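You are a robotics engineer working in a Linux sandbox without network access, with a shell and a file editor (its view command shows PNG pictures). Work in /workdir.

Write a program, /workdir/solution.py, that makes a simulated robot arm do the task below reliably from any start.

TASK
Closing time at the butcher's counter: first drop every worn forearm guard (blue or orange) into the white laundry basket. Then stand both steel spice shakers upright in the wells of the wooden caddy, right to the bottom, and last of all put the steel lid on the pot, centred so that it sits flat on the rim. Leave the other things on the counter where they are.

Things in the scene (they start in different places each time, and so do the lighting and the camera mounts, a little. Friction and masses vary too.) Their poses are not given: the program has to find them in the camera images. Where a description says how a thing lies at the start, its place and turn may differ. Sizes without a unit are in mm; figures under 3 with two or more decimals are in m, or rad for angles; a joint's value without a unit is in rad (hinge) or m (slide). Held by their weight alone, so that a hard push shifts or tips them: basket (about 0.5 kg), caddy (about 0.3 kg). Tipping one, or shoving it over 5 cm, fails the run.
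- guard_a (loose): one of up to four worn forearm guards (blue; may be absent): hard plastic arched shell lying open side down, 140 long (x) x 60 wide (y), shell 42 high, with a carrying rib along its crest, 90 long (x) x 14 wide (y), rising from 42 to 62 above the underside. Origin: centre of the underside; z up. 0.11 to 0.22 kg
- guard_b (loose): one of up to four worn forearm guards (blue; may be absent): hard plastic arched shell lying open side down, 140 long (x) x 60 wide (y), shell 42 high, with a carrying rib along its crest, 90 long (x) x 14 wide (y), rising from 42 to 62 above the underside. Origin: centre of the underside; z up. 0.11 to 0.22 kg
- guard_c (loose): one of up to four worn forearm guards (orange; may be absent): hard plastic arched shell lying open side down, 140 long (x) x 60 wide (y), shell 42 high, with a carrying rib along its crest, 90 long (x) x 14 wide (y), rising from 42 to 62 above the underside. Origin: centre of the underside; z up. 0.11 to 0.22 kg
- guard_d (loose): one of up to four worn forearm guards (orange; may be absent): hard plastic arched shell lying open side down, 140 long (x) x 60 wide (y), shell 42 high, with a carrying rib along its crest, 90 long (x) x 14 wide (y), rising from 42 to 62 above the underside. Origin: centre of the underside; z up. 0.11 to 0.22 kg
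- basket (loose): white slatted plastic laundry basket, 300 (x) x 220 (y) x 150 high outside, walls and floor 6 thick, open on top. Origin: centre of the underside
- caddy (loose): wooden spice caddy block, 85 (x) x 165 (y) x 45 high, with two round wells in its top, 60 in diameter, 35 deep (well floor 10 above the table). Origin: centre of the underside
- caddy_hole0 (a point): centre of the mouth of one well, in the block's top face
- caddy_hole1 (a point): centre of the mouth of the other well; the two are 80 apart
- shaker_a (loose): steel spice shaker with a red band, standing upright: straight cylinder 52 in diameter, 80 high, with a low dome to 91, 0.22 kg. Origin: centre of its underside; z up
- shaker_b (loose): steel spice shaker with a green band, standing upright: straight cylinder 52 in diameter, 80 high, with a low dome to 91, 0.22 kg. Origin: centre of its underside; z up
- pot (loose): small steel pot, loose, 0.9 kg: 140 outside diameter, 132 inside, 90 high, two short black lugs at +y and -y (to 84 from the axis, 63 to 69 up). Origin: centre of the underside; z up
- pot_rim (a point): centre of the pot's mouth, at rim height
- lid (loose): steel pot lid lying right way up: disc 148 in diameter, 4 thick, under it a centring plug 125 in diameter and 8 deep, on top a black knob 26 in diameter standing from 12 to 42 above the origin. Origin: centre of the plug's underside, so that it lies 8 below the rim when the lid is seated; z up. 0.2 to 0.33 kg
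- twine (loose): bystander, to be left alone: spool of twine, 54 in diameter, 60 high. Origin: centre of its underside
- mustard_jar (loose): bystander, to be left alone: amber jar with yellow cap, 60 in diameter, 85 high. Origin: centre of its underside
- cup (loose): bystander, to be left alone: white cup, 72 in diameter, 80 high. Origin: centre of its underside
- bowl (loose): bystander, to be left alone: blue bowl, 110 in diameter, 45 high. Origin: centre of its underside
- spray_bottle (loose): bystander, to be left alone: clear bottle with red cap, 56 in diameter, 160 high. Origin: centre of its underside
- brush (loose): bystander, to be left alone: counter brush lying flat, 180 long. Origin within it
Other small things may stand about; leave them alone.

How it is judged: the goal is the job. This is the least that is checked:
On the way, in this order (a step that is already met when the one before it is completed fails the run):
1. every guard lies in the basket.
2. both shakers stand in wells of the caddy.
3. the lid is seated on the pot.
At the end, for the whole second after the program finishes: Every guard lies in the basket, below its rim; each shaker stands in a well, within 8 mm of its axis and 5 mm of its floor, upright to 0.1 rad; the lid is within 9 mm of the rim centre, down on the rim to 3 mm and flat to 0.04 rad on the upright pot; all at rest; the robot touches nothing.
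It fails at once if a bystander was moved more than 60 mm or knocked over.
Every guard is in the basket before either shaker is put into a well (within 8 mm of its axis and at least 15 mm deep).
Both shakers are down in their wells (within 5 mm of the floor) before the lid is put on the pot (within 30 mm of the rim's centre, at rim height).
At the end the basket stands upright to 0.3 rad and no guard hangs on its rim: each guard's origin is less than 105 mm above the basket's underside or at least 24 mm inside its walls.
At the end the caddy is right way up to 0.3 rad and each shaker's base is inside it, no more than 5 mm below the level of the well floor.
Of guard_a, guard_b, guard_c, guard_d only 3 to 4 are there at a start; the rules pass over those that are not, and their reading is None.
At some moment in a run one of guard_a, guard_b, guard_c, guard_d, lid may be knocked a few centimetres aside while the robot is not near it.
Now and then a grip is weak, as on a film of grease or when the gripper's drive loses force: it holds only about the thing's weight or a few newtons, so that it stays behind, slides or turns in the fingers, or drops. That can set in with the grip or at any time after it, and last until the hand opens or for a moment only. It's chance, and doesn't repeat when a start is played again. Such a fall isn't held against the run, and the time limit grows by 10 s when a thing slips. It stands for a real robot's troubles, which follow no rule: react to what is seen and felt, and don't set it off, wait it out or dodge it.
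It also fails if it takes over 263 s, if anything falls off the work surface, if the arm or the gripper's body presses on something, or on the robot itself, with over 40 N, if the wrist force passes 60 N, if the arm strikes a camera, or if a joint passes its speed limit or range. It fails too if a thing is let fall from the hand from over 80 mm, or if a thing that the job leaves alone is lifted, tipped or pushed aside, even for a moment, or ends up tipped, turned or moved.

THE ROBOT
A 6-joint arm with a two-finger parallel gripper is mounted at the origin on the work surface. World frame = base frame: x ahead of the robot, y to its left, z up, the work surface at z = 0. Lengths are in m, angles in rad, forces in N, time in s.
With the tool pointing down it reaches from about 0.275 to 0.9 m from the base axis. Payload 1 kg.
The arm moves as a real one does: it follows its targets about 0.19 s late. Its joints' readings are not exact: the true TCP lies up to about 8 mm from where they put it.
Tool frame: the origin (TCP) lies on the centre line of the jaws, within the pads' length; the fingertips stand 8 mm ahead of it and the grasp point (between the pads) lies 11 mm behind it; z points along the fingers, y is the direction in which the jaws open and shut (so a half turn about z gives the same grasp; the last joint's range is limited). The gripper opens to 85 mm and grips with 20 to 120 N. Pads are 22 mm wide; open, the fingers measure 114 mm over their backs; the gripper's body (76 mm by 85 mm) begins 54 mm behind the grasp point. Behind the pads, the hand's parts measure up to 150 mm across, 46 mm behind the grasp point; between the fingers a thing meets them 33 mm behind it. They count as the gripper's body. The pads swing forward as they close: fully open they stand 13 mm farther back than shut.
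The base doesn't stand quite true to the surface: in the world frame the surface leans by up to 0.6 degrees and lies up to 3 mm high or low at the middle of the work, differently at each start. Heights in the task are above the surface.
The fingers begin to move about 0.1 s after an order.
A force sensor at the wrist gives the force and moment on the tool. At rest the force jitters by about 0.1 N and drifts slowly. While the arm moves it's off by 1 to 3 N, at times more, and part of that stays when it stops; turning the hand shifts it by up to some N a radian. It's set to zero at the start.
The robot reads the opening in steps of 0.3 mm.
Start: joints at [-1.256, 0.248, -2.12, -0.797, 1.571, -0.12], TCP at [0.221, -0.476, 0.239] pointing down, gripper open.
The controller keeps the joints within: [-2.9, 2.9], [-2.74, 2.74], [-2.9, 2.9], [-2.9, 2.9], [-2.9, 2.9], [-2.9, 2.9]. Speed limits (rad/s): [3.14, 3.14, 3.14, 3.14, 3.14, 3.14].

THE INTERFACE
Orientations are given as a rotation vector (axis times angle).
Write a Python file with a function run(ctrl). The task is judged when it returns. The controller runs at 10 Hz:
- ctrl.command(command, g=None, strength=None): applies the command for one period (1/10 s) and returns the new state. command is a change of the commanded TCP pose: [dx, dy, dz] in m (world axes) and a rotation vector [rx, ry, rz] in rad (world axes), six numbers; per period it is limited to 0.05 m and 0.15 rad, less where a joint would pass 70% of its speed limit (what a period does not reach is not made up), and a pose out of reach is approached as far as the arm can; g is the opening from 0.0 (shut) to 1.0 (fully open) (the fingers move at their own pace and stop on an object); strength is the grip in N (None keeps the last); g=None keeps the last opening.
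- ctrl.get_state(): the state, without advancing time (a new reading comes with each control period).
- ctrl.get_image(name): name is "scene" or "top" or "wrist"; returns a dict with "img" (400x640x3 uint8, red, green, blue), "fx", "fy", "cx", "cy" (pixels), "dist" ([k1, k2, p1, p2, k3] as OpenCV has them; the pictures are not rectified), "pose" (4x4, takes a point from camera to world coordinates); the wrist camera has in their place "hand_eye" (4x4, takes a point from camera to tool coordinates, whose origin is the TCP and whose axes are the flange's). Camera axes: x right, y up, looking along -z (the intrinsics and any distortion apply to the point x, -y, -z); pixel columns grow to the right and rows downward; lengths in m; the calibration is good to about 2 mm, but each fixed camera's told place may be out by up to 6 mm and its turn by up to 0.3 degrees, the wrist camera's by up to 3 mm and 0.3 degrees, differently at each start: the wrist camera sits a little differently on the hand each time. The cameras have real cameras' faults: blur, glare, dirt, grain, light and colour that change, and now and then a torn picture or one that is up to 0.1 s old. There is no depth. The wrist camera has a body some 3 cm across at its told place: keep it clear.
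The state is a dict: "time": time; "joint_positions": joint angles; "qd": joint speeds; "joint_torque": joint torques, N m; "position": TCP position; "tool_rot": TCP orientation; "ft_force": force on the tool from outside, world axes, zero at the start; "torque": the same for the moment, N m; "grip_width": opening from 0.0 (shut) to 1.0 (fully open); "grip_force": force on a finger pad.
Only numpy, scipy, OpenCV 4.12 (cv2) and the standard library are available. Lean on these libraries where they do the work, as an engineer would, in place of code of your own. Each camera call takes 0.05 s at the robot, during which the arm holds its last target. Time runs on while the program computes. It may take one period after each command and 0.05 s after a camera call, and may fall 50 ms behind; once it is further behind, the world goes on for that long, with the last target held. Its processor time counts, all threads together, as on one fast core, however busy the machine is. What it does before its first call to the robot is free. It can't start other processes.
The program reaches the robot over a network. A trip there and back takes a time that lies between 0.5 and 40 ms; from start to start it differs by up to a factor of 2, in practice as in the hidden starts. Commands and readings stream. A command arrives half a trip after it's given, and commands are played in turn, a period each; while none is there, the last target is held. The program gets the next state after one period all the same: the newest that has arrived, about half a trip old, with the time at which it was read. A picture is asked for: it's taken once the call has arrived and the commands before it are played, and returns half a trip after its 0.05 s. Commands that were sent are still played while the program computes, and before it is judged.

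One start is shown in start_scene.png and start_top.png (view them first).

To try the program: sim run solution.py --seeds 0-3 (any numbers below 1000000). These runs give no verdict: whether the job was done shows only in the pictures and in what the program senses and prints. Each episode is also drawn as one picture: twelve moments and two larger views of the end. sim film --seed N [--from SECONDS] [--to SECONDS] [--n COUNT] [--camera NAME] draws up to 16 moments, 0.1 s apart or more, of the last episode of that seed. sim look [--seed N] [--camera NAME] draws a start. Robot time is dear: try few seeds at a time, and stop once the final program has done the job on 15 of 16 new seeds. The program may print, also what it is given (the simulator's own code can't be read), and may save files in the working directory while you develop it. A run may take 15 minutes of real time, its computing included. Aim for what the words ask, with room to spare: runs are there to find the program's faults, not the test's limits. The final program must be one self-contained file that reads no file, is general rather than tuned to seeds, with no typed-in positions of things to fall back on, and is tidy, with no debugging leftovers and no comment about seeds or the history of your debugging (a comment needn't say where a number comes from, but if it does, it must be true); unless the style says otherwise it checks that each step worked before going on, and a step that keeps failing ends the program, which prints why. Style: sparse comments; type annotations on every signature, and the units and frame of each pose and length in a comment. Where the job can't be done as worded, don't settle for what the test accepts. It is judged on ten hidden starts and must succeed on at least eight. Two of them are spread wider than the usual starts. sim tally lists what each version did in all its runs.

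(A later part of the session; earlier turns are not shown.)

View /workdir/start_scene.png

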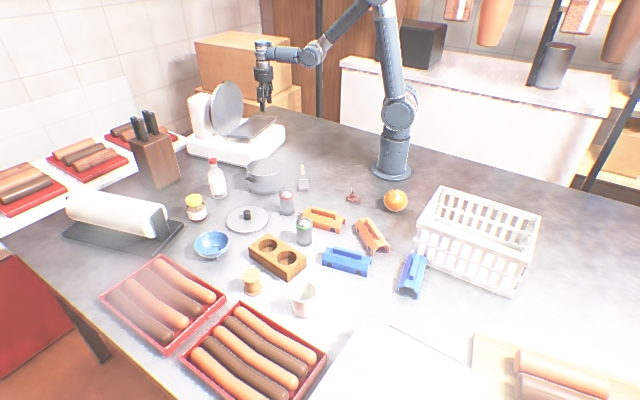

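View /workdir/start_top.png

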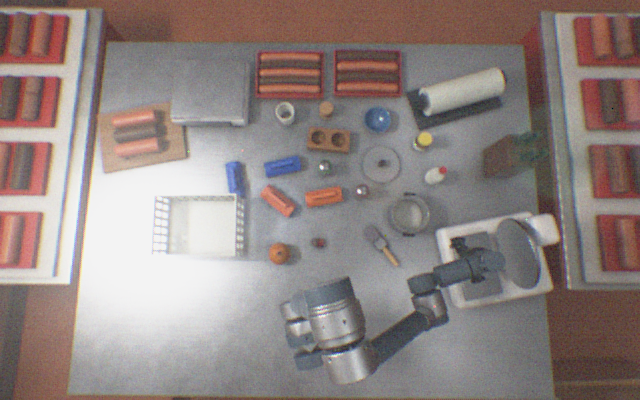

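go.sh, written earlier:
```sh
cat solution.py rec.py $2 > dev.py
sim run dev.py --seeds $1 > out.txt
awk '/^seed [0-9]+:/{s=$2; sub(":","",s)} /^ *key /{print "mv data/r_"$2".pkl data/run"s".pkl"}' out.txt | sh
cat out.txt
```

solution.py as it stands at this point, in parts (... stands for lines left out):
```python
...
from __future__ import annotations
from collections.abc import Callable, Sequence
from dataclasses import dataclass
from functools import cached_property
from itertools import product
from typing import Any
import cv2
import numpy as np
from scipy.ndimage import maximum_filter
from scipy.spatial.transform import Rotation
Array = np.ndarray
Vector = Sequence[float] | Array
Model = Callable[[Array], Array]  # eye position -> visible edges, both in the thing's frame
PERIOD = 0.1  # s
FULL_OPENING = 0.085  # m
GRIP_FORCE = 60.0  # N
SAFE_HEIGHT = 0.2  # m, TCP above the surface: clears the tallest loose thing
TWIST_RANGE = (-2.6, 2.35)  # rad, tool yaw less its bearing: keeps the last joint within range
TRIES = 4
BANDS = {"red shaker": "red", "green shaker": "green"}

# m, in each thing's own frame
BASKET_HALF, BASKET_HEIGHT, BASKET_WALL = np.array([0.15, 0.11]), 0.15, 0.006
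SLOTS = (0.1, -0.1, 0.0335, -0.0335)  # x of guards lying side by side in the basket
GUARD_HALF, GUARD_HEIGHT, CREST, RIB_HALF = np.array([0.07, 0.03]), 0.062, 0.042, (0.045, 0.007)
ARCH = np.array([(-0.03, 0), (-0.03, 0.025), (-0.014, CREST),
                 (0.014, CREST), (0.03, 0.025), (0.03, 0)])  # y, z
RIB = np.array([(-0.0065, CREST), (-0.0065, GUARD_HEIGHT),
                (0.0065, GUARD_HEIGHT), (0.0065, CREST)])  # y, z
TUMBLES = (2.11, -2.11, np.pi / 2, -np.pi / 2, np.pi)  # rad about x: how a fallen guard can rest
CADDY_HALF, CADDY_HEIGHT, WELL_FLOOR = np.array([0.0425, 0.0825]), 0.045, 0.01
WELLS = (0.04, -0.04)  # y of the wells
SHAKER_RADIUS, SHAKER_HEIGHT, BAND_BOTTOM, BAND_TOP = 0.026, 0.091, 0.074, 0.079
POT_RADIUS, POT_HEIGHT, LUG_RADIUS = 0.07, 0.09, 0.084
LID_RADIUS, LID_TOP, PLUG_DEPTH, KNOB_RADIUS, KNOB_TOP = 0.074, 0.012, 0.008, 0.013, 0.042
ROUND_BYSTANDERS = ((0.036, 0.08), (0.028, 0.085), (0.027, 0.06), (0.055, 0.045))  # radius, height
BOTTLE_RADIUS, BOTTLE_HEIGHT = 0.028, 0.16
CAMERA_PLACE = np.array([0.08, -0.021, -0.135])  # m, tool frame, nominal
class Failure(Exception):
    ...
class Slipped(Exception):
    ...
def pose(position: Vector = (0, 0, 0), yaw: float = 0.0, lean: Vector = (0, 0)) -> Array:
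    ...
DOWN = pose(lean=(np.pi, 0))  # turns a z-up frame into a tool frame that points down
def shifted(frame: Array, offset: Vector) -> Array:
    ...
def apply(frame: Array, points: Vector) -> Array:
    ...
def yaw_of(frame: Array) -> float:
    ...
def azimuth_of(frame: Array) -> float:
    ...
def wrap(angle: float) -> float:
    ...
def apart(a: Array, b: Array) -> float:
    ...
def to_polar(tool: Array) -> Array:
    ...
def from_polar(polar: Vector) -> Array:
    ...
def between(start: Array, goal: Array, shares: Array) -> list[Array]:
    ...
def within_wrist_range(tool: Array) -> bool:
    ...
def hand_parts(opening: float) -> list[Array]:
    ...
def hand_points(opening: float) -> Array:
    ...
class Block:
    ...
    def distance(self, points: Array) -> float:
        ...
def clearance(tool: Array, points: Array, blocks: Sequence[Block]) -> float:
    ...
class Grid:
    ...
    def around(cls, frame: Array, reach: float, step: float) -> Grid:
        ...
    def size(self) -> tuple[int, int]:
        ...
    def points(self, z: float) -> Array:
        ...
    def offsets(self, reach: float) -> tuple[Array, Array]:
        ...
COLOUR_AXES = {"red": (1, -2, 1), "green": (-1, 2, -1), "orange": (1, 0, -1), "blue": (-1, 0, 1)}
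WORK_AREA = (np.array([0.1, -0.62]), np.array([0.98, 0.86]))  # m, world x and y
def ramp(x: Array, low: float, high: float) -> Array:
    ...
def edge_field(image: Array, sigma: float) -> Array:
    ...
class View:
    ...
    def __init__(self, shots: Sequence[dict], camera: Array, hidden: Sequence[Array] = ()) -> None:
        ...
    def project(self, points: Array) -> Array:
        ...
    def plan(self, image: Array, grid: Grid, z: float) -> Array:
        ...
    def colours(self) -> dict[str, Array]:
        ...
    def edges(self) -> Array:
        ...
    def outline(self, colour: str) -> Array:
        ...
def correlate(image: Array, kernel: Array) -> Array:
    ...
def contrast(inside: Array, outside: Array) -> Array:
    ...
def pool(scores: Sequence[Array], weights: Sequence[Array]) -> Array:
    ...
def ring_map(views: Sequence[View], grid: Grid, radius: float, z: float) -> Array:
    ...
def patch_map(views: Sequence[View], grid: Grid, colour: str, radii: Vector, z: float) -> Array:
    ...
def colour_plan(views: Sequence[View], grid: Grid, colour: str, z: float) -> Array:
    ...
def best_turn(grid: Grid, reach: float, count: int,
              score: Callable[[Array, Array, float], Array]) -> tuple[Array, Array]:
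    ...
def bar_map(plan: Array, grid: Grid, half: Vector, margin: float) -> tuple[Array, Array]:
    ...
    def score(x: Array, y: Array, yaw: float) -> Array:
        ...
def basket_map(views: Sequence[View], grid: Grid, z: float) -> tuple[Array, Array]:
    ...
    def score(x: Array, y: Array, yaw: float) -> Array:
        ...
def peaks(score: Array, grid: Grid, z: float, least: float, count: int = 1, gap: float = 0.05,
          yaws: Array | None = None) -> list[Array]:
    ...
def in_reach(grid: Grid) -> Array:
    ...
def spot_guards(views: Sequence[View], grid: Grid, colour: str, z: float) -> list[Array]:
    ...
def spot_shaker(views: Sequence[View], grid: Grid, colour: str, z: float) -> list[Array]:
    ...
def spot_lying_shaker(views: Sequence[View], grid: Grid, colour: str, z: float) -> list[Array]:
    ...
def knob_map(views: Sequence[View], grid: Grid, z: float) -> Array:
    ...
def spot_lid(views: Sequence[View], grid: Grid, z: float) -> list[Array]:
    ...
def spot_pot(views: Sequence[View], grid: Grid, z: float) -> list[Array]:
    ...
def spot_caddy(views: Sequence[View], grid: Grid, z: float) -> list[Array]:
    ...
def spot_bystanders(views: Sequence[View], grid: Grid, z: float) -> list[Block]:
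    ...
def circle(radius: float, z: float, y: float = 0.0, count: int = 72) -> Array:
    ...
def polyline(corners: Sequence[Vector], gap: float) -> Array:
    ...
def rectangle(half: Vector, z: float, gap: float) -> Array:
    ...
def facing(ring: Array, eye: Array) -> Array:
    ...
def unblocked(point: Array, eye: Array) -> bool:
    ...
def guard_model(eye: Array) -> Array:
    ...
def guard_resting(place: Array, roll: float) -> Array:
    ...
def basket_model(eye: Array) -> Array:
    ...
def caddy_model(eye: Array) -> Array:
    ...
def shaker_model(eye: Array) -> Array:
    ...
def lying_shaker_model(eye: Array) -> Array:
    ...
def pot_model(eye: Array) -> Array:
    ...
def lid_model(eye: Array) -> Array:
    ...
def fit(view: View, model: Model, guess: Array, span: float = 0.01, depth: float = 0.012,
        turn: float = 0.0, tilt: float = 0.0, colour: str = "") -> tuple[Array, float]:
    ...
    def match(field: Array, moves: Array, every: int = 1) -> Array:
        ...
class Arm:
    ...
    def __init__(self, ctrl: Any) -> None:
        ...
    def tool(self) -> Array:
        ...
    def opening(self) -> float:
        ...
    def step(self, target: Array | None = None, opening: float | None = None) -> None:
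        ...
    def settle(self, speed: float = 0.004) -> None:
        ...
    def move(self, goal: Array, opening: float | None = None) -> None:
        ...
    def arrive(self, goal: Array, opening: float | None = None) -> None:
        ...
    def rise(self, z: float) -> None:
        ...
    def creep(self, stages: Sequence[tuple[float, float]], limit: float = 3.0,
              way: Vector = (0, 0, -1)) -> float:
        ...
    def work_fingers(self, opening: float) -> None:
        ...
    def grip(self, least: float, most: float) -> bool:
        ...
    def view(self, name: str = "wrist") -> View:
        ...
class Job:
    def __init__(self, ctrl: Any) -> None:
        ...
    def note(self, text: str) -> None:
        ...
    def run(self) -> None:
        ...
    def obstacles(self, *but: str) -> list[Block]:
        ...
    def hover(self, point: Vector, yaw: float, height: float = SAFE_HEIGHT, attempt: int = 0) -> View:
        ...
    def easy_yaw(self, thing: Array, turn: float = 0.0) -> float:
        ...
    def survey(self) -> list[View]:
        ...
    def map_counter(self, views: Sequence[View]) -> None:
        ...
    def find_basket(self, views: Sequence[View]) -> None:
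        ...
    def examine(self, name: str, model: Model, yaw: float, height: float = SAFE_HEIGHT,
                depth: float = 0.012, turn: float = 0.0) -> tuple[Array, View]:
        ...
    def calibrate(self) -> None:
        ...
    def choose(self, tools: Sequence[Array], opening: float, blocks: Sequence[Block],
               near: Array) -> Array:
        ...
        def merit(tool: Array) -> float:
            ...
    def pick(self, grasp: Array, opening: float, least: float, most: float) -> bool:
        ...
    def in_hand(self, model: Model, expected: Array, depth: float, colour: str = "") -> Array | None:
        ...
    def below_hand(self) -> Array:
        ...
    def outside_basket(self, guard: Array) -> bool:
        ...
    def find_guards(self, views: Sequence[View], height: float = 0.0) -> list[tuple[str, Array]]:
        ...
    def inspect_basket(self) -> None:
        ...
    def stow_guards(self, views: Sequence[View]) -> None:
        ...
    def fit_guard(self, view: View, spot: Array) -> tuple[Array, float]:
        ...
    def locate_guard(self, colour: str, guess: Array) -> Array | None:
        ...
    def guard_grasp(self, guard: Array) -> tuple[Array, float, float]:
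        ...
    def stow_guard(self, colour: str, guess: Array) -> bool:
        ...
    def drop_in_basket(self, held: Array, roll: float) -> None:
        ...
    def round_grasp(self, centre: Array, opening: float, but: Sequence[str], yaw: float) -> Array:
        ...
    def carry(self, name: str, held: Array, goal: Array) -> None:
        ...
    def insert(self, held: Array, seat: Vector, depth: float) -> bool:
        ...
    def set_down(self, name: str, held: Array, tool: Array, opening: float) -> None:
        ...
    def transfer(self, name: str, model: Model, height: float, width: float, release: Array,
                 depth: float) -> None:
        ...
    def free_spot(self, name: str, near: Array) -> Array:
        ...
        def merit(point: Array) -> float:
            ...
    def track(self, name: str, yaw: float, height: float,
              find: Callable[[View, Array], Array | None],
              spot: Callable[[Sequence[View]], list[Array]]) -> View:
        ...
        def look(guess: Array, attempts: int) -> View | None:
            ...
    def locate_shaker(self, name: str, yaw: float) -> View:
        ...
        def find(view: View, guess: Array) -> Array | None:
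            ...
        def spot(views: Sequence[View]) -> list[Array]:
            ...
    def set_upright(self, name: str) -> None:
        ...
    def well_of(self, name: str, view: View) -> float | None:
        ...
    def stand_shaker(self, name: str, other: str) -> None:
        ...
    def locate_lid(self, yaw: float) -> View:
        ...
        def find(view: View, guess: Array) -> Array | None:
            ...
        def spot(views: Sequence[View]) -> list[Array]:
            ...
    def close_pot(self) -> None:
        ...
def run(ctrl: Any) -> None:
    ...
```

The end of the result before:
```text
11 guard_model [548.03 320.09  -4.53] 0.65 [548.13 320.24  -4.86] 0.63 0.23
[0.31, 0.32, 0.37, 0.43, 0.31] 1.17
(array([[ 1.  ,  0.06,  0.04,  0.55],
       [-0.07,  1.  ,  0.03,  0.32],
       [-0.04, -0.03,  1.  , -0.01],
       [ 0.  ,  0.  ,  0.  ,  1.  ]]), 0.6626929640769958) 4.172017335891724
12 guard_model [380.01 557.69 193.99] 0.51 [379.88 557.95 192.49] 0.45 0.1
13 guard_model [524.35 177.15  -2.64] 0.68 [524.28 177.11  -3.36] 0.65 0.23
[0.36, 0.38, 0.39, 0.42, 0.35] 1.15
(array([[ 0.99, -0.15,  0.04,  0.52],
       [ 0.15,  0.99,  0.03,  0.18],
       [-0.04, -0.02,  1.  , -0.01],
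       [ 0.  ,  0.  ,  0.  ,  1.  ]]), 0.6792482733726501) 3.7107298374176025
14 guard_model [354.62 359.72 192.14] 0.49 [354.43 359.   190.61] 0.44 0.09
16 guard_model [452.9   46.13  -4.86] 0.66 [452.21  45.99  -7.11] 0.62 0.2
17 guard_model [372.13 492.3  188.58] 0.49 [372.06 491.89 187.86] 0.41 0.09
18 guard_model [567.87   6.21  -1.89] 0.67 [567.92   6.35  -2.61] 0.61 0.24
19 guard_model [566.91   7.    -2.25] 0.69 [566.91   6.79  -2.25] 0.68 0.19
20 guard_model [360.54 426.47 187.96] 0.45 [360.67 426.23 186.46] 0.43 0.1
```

```bash
cd /workdir; sed -i 's/0.062, 0.042, (0.045, 0.007)/0.062, 0.042, (0.044, 0.007)/' solution.py; time bash go.sh 0-2
```

```text
seed 0: ran (118.31 s, 5.28 s of it while the program computed)
  peaks (forces smoothed over 0.04 s; joint_speed as a share of its limit): {'wrist_N': 6.82, 'joint_speed': 0.43}
  printed:
       by [((522, -475), 160), ((780, 182), 80), ((678, -452), 80), ((668, -450), 85), ((520, -465), 85), ((672, -460), 60), ((802, 13), 60), ((780, -150), 45)]
          v7 caddy 0.64 at [699.7  19.   -1.9] d [ 5.9 -3.5 -1.9] up [0. 0.] 0.36s
          v8 caddy 0.67 at [694.6  22.3  -2.3] d [-5.   3.3 -0.4] up [0. 0.] 0.36s
      20.4 s  cal [ 1.809 -2.549  0.   ] surf -2.1
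          v9 basket 0.60 at [282.9 327.8   0. ] d [-1.1 -0.2  0. ] up [0. 0.] 0.26s
      23.4 s  cover [0. 0. 0. 0.]
          v10 guard 0.67 at [523.7 322.   -0.6] d [ 1.7 -2.   1.5] up [0. 0.] 0.19s
          choose room 74 polar [-1.26 -0.    0.  ] off 0
          creep 38.0 of 38
          v11 guard 0.46 at [290.3 426.8 200.1] d [ 0.  -0.6 -0.4] up [-0.02 -0.25] 0.08s
      34.4 s  orange guard dropped into the basket
          v12 guard 0.63 at [476.4 156.1  -1. ] d [ 2.4 -3.9  1.1] up [0. 0.] 0.18s
          choose room 38 polar [-1.33 -0.    0.  ] off 0
          creep 38.0 of 38
          v13 guard 0.43 at [276.  224.8 196.2] d [-0.4 -3.1 -4.1] up [0.02 0.25] 0.06s
      45.8 s  blue guard dropped into the basket
          v14 guard 0.66 at [623.2 177.9  -1.3] d [1.2 1.9 0.8] up [0. 0.] 0.13s
          choose room 47 polar [ 0.71 -0.   -0.  ] off 0
          creep 38.0 of 38
          v15 guard 0.39 at [284.5 361.2 194.9] d [-0.8 -0.   1.9] up [-0. -0.] 0.08s
      58.8 s  orange guard dropped into the basket
          v16 basket 0.61 at [279.8 328.    0. ] d [-3.1  0.2  0. ] up [0. 0.] 0.25s
      62.8 s  cover [1.02 0.91 1.01 0.01]
      71.6 s  no guard is left outside the basket
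          choose room 31 polar [-1.44 -0.    0.  ] off 0
          v22 caddy 0.68 at [697.7  22.   -3.8] d [ 3.1 -0.3 -1.5] up [0. 0.] 0.24s
          v23 shaker 0.71 at [ 631.5 -109.2   -1.3] d [ -0.    4.3 -14.2] up [0. 0.] 0.04s
          choose room 30 polar [-1.29 -0.    0.  ] off 0
          creep 38.0 of 38
          v24 shaker 0.49 at [700.5 -16.3  65.8] d [-1.4  2.1 -5.3] up [ 0. -0.] 0.04s
          creep 42.4 of 49
          v25 shaker 0.71 at [702.1 -18.2   8.8] d [-0.   1.5 -4.1] up [0. 0.] 0.04s
          v25 caddy 0.57 at [697.8  21.8  -3.8] d [ 0.1 -0.3  0. ] up [0. 0.] 0.04s
      87.5 s  red shaker stands in a well
          choose room 27 polar [-1.55 -0.    0.  ] off 0
          v26 caddy 0.66 at [697.7  21.5  -2.7] d [ 0.  -0.5  1.1] up [0. 0.] 0.22s
          v27 shaker 0.70 at [573.1  11.4  -2.8] d [ -0.9   3.4 -15.8] up [0. 0.] 0.04s
          choose room 36 polar [-1.48 -0.    0.  ] off 0
          creep 38.0 of 38
          v28 shaker 0.48 at [691.9  63.2  69.2] d [-1.2  2.2 -3. ] up [ 0. -0.] 0.04s
          creep 43.3 of 49
          v29 shaker 0.71 at [693.4  60.9   8.1] d [ 0.1  1.6 -4.9] up [0. 0.] 0.04s
          v29 caddy 0.52 at [697.4  20.4  -2.7] d [-0.4 -1.1  0. ] up [0. 0.] 0.04s
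     101.6 s  green shaker stands in a well
          v30 pot 0.49 at [ 426.7 -240.3   -2.3] d [ 4.2 -0.3 -2.3] up [0. 0.] 0.09s
          v31 lid 0.70 at [ 662.9 -259.6   -3.9] d [-1.1 -0.1 -1.9] up [0. 0.] 0.06s
          choose room 41 polar [-0.14 -0.    0.  ] off 0
          creep 38.0 of 38
          v32 lid 0.50 at [ 428.2 -241.4  117.3] d [ 1.1 -1.2 -0.4] up [ 0. -0.] 0.04s
          creep 15.1 of 25
          v33 lid 0.56 at [ 428.3 -241.1   76.6] d [-2.4 -0.8 -3.4] up [0. 0.] 0.04s
     117.0 s  lid sits on the pot
    key 22020
seed 1: ran (248.77 s, 6.05 s of it while the program computed)
  peaks (forces smoothed over 0.04 s; joint_speed as a share of its limit): {'wrist_N': 13.66, 'joint_speed': 0.42}
  printed:
       by [((483, -522), 160), ((780, 133), 80), ((652, -395), 80), ((568, 785), 80), ((652, -402), 85), ((660, -410), 60), ((775, -130), 60), ((268, -15), 60), ((775, -260), 45), ((722, -272), 45)]
          v7 caddy 0.61 at [ 645.6 -165.6   -7.5] d [ 3.1 -4.3 -7.5] up [0. 0.] 0.35s
          v8 caddy 0.63 at [ 646.1 -162.7   -6.7] d [0.5 2.8 0.8] up [0. 0.] 0.33s
      19.9 s  cal [ 1.495 -0.105  0.   ] surf -7.1
          v9 basket 0.66 at [340.3 376.7  -5.2] d [ 4.3 -3.3 -5.2] up [0. 0.] 0.25s
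      23.3 s  cover [0. 0. 0. 0.]
          v10 guard 0.66 at [490.8 152.5  -5.3] d [-1.2 -1.5  1.9] up [0. 0.] 0.18s
          choose room 32 polar [-2.06  0.    0.  ] off 0
          creep 38.0 of 38
      30.2 s  the orange guard slipped
          v11 guard 0.67 at [490.1 152.3  -5.3] d [ 0.4 -1.3  1.9] up [0. 0.] 0.18s
          choose room 32 polar [-2.05  0.    0.  ] off 0
          creep 38.0 of 38
          v12 guard 0.45 at [356.2 474.8 196.2] d [-1.4 -0.2  0.7] up [-0.04 -0.24] 0.09s
      41.7 s  orange guard dropped into the basket
          v13 guard 0.61 at [612.7 103.5  -6.8] d [2.7 0.5 0.4] up [0. 0.] 0.19s
          choose room 27 polar [ 0.3 -0.  -0. ] off 0
          creep 38.0 of 38
          v14 guard 0.43 at [325.1 277.8 193.8] d [ 1.2 -0.5 -1.9] up [0.04 0.24] 0.05s
      53.7 s  blue guard dropped into the basket
          v15 guard 0.64 at [ 487.4 -129.7   -4.9] d [4.4 0.3 2.3] up [0. 0.] 0.19s
          choose room 35 polar [ 0.04 -0.    0.  ] off 0
          creep 38.0 of 38
          v16 guard 0.45 at [347.4 409.1 185.7] d [ 1.  -0.2 -2.3] up [-0.  0.] 0.07s
      66.2 s  blue guard dropped into the basket
          v17 basket 0.67 at [339.2 380.9  -5.2] d [-1.1  4.2  0. ] up [0. 0.] 0.18s
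      68.0 s  cover [0.87 0.99 0.95 0.  ]
      76.7 s  no guard is left outside the basket
          choose room 35 polar [-1.51  0.    0.  ] off 0
          v23 caddy 0.63 at [ 647.1 -163.3  -10.1] d [ 1.  -0.6 -3.4] up [0. 0.] 0.19s
          v24 shaker 0.71 at [650.9  -5.2  -6.4] d [ -0.1   3.8 -14.2] up [0. 0.] 0.03s
          choose room 21 polar [-1.86  0.    0.  ] off 0
          creep 38.0 of 38
          v25 shaker 0.47 at [ 652.  -118.7   56.9] d [ 0.1  4.5 -8.3] up [-0.  0.] 0.04s
          creep 43.7 of 49
          v26 shaker 0.71 at [ 651.4 -126.3    4.1] d [-0.4  1.3 -3.8] up [0. 0.] 0.04s
          v26 caddy 0.52 at [ 646.1 -164.   -10.1] d [-1.  -0.8  0. ] up [0. 0.] 0.04s
      92.7 s  red shaker stands in a well
          choose room 20 polar [-1.03 -0.    0.  ] off 0
          v27 caddy 0.52 at [ 646.4 -164.5   -6.7] d [-0.7 -1.2  3.4] up [0. 0.] 0.24s
          v28 shaker 0.71 at [566.6 -44.8  -7.1] d [ -0.4   3.7 -15. ] up [0. 0.] 0.04s
          choose room 32 polar [-1.26 -0.    0.  ] off 0
          creep 38.0 of 38
          v29 shaker 0.42 at [ 636.7 -194.4   46.9] d [ -5.3   9.9 -22.1] up [-0.  0.] 0.05s
          creep 28.5 of 49
          creep 28.6 of 49
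          creep 28.2 of 49
          creep 28.7 of 49
          creep 28.3 of 49
     117.4 s  the green shaker does not go in: setting it down
          creep 34.1 of 43
          v30 shaker 0.71 at [568.1 -45.4  -7.1] d [ -0.5   3.4 -15. ] up [0. 0.] 0.04s
          v31 caddy 0.53 at [ 646.3 -164.5   -6.7] d [-0.1  0.   0. ] up [0. 0.] 0.28s
          choose room 31 polar [-1.26 -0.    0.  ] off 0
          creep 38.0 of 38
          v32 shaker 0.44 at [ 637.  -194.8   47.7] d [ -5.    9.5 -21.4] up [-0.  0.] 0.04s
          creep 27.7 of 49
          creep 27.8 of 49
          creep 27.5 of 49
          creep 27.8 of 49
          creep 27.6 of 49
     148.0 s  the green shaker does not go in: setting it down
          creep 34.2 of 43
          v33 shaker 0.71 at [569.4 -46.2  -6.8] d [ -0.6   3.2 -14.6] up [0. 0.] 0.05s
          v34 caddy 0.52 at [ 646.4 -164.4   -7.1] d [ 0.1  0.1 -0.4] up [0. 0.] 0.29s
          choose room 30 polar [-1.26 -0.    0.  ] off 0
          creep 38.0 of 38
          v35 shaker 0.40 at [ 636.7 -193.4   44.3] d [ -5.4  10.7 -24.4] up [-0.  0.] 0.04s
          creep 29.9 of 49
          creep 30.0 of 49
          creep 29.8 of 49
          creep 30.1 of 49
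          creep 29.8 of 49
     179.0 s  the green shaker does not go in: setting it down
          creep 33.8 of 43
          v36 shaker 0.71 at [569.7 -46.6  -7.1] d [ -1.7   3.5 -15. ] up [0. 0.] 0.04s
          v37 caddy 0.53 at [ 646.3 -164.5   -7.1] d [-0.1 -0.1  0. ] up [0. 0.] 0.28s
          choose room 29 polar [-1.26 -0.    0.  ] off 0
          creep 38.0 of 38
          v38 shaker 0.40 at [ 636.6 -193.7   45. ] d [ -5.4  10.6 -23.6] up [-0.  0.] 0.04s
          creep 29.5 of 49
          creep 29.5 of 49
          creep 29.4 of 49
          creep 29.5 of 49
          creep 29.5 of 49
     209.3 s  the green shaker does not go in: setting it down
          creep 34.1 of 43
          v39 shaker 0.71 at [571.2 -27.3  -6.8] d [ -0.5   3.3 -14.6] up [0. 0.] 0.06s
          v40 caddy 0.52 at [ 646.4 -164.5   -7.1] d [0.1 0.  0. ] up [0. 0.] 0.21s
          choose room 48 polar [-1.29 -0.    0.  ] off 0
          creep 38.0 of 38
          v41 shaker 0.43 at [ 636.9 -194.1   45.8] d [ -5.1  10.3 -22.9] up [-0.  0.] 0.05s
          creep 28.5 of 49
          creep 28.6 of 49
          creep 28.2 of 49
          creep 28.7 of 49
          creep 28.3 of 49
     240.4 s  the green shaker does not go in: setting it down
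          creep 33.8 of 43
          v42 shaker 0.71 at [571.6 -27.7  -7.1] d [ -1.7   3.7 -15. ] up [0. 0.] 0.08s
    stopped: the green shaker does not go into a well
    key 23096
seed 2: ran (120.9 s, 6.81 s of it while the program computed)
  peaks (forces smoothed over 0.04 s; joint_speed as a share of its limit): {'wrist_N': 7.67, 'joint_speed': 0.42}
  printed:
       by [((518, -468), 160), ((778, 138), 80), ((238, 118), 80), ((652, -435), 85), ((513, -458), 85), ((762, -112), 60), ((658, -442), 60), ((782, -215), 45)]
          v7 caddy 0.67 at [680.1   2.2  -6. ] d [ 6.3 -1.5 -6. ] up [0. 0.] 0.40s
          v8 caddy 0.69 at [673.9   6.7  -6. ] d [-6.1  4.5  0. ] up [0. 0.] 0.32s
      19.7 s  cal [ 2.353 -3.167  0.   ] surf -6.0
          v9 basket 0.66 at [356.5 369.   -4.1] d [-3.5 -3.  -4.1] up [0. 0.] 0.26s
      22.6 s  cover [0. 0. 0. 0.]
          v10 guard 0.64 at [602.1 351.7  -3.8] d [0.1 4.7 2.2] up [0. 0.] 0.19s
          choose room 68 polar [ 0.72 -0.   -0.  ] off 0
          creep 38.0 of 38
          v11 guard 0.44 at [359.9 468.7 195.2] d [-0.4 -0.1 -1.5] up [-0.01 -0.25] 0.08s
      35.6 s  orange guard dropped into the basket
          v12 guard 0.65 at [512.1 105.6  -5.2] d [2.1 0.6 0.8] up [0. 0.] 0.20s
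          choose room 36 polar [ 0.11 -0.   -0.  ] off 0
          creep 38.0 of 38
          v13 guard 0.46 at [354.5 269.2 195.7] d [ 1.5  0.6 -0.4] up [0.01 0.25] 0.08s
      48.6 s  blue guard dropped into the basket
          v14 guard 0.68 at [ 418.7 -113.8   -6.4] d [ 4.7  1.2 -0.4] up [0. 0.] 0.13s
          choose room 73 polar [ 0.56 -0.   -0.  ] off 0
          creep 38.0 of 38
          v15 guard 0.44 at [358.6 403.1 190.4] d [0.7 1.1 1.5] up [-0.  0.] 0.05s
      60.9 s  orange guard dropped into the basket
          v16 basket 0.67 at [356.6 368.8  -4.5] d [ 0.1 -0.2 -0.4] up [0. 0.] 0.17s
      62.8 s  cover [0.85 0.89 0.98 0.  ]
      71.4 s  no guard is left outside the basket
          choose room 30 polar [-1.48 -0.    0.  ] off 0
          v22 caddy 0.65 at [677.8   6.1  -8.2] d [ 3.8 -0.7 -2.3] up [0. 0.] 0.25s
          v23 shaker 0.71 at [ 566.8 -114.8   -5.2] d [  0.3   4.2 -14.2] up [0. 0.] 0.04s
          choose room 26 polar [-1.33 -0.    0.  ] off 0
          creep 38.0 of 38
          v24 shaker 0.45 at [678.6 -30.6  58.6] d [-0.4  3.9 -8.3] up [0. 0.] 0.03s
          creep 44.5 of 49
          v25 shaker 0.71 at [679.  -35.9   5.3] d [-0.2  2.  -3.7] up [0. 0.] 0.03s
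          v25 caddy 0.57 at [677.9   6.3  -8.2] d [0.1 0.3 0. ] up [0. 0.] 0.03s
      87.5 s  red shaker stands in a well
          choose room 26 polar [-1.6 -0.   0. ] off 0
          v26 caddy 0.66 at [677.8   4.9  -5.6] d [ 0.  -1.2  2.6] up [0. 0.] 0.22s
          v27 shaker 0.70 at [555.5  -4.1  -6.4] d [ -1.    3.4 -15.4] up [0. 0.] 0.04s
          choose room 33 polar [-1.53 -0.    0.  ] off 0
          creep 38.0 of 38
          v28 shaker 0.45 at [676.1  48.   64.2] d [ 0.1  3.6 -5.3] up [0. 0.] 0.05s
          creep 45.6 of 49
          v29 shaker 0.71 at [676.6  43.4   4.1] d [ 0.3  0.5 -4.9] up [0. 0.] 0.04s
          v29 caddy 0.55 at [677.4   4.8  -5.6] d [-0.4 -0.1  0. ] up [0. 0.] 0.06s
     101.7 s  green shaker stands in a well
          v30 pot 0.44 at [ 618.8 -249.2   -6.8] d [ 6.3  0.8 -6.8] up [0. 0.] 0.08s
          v31 lid 0.69 at [ 374.5 -332.7   -6.8] d [-1.5  0.3 -0.8] up [0. 0.] 0.05s
          v32 lid 0.71 at [ 374.1 -332.5   -7.9] d [-0.4  0.3 -1.9] up [0. 0.] 0.05s
          choose room 72 polar [ 0.34 -0.    0.  ] off 0
          creep 38.0 of 38
          v33 lid 0.48 at [ 620.3 -248.3  114. ] d [1.9 1.2 0.8] up [ 0. -0.] 0.05s
          creep 16.4 of 25
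          v34 lid 0.52 at [ 621.2 -249.4   74.5] d [ 0.4 -0.3 -1.5] up [0. 0.] 0.04s
          v34 lid 0.10 at [ 572.8 -108.9    3. ] d [ 4.  -1.7  9. ] up [0. 0.] 0.03s
          v34 lid 0.55 at [ 620.9 -249.4   74.4] d [10.1 -2.2 39.4] up [ 0.01 -0.02] 1.01s
          v34 lid 0.17 at [682.5 -85.1 -10.8] d [-20.3  30.1 -45.8] up [ 0.56 -0.2 ] 1.13s
     118.1 s  lid sits on the pot
    key 21465
seed 0 drawn, picture: /workdir/pics/film_15_0.png
seed 1 drawn, picture: /workdir/pics/film_15_1.png
seed 2 drawn, picture: /workdir/pics/film_15_2.png
3 run

real	6m26.105s
user	0m0.071s
sys	0m0.012s
```

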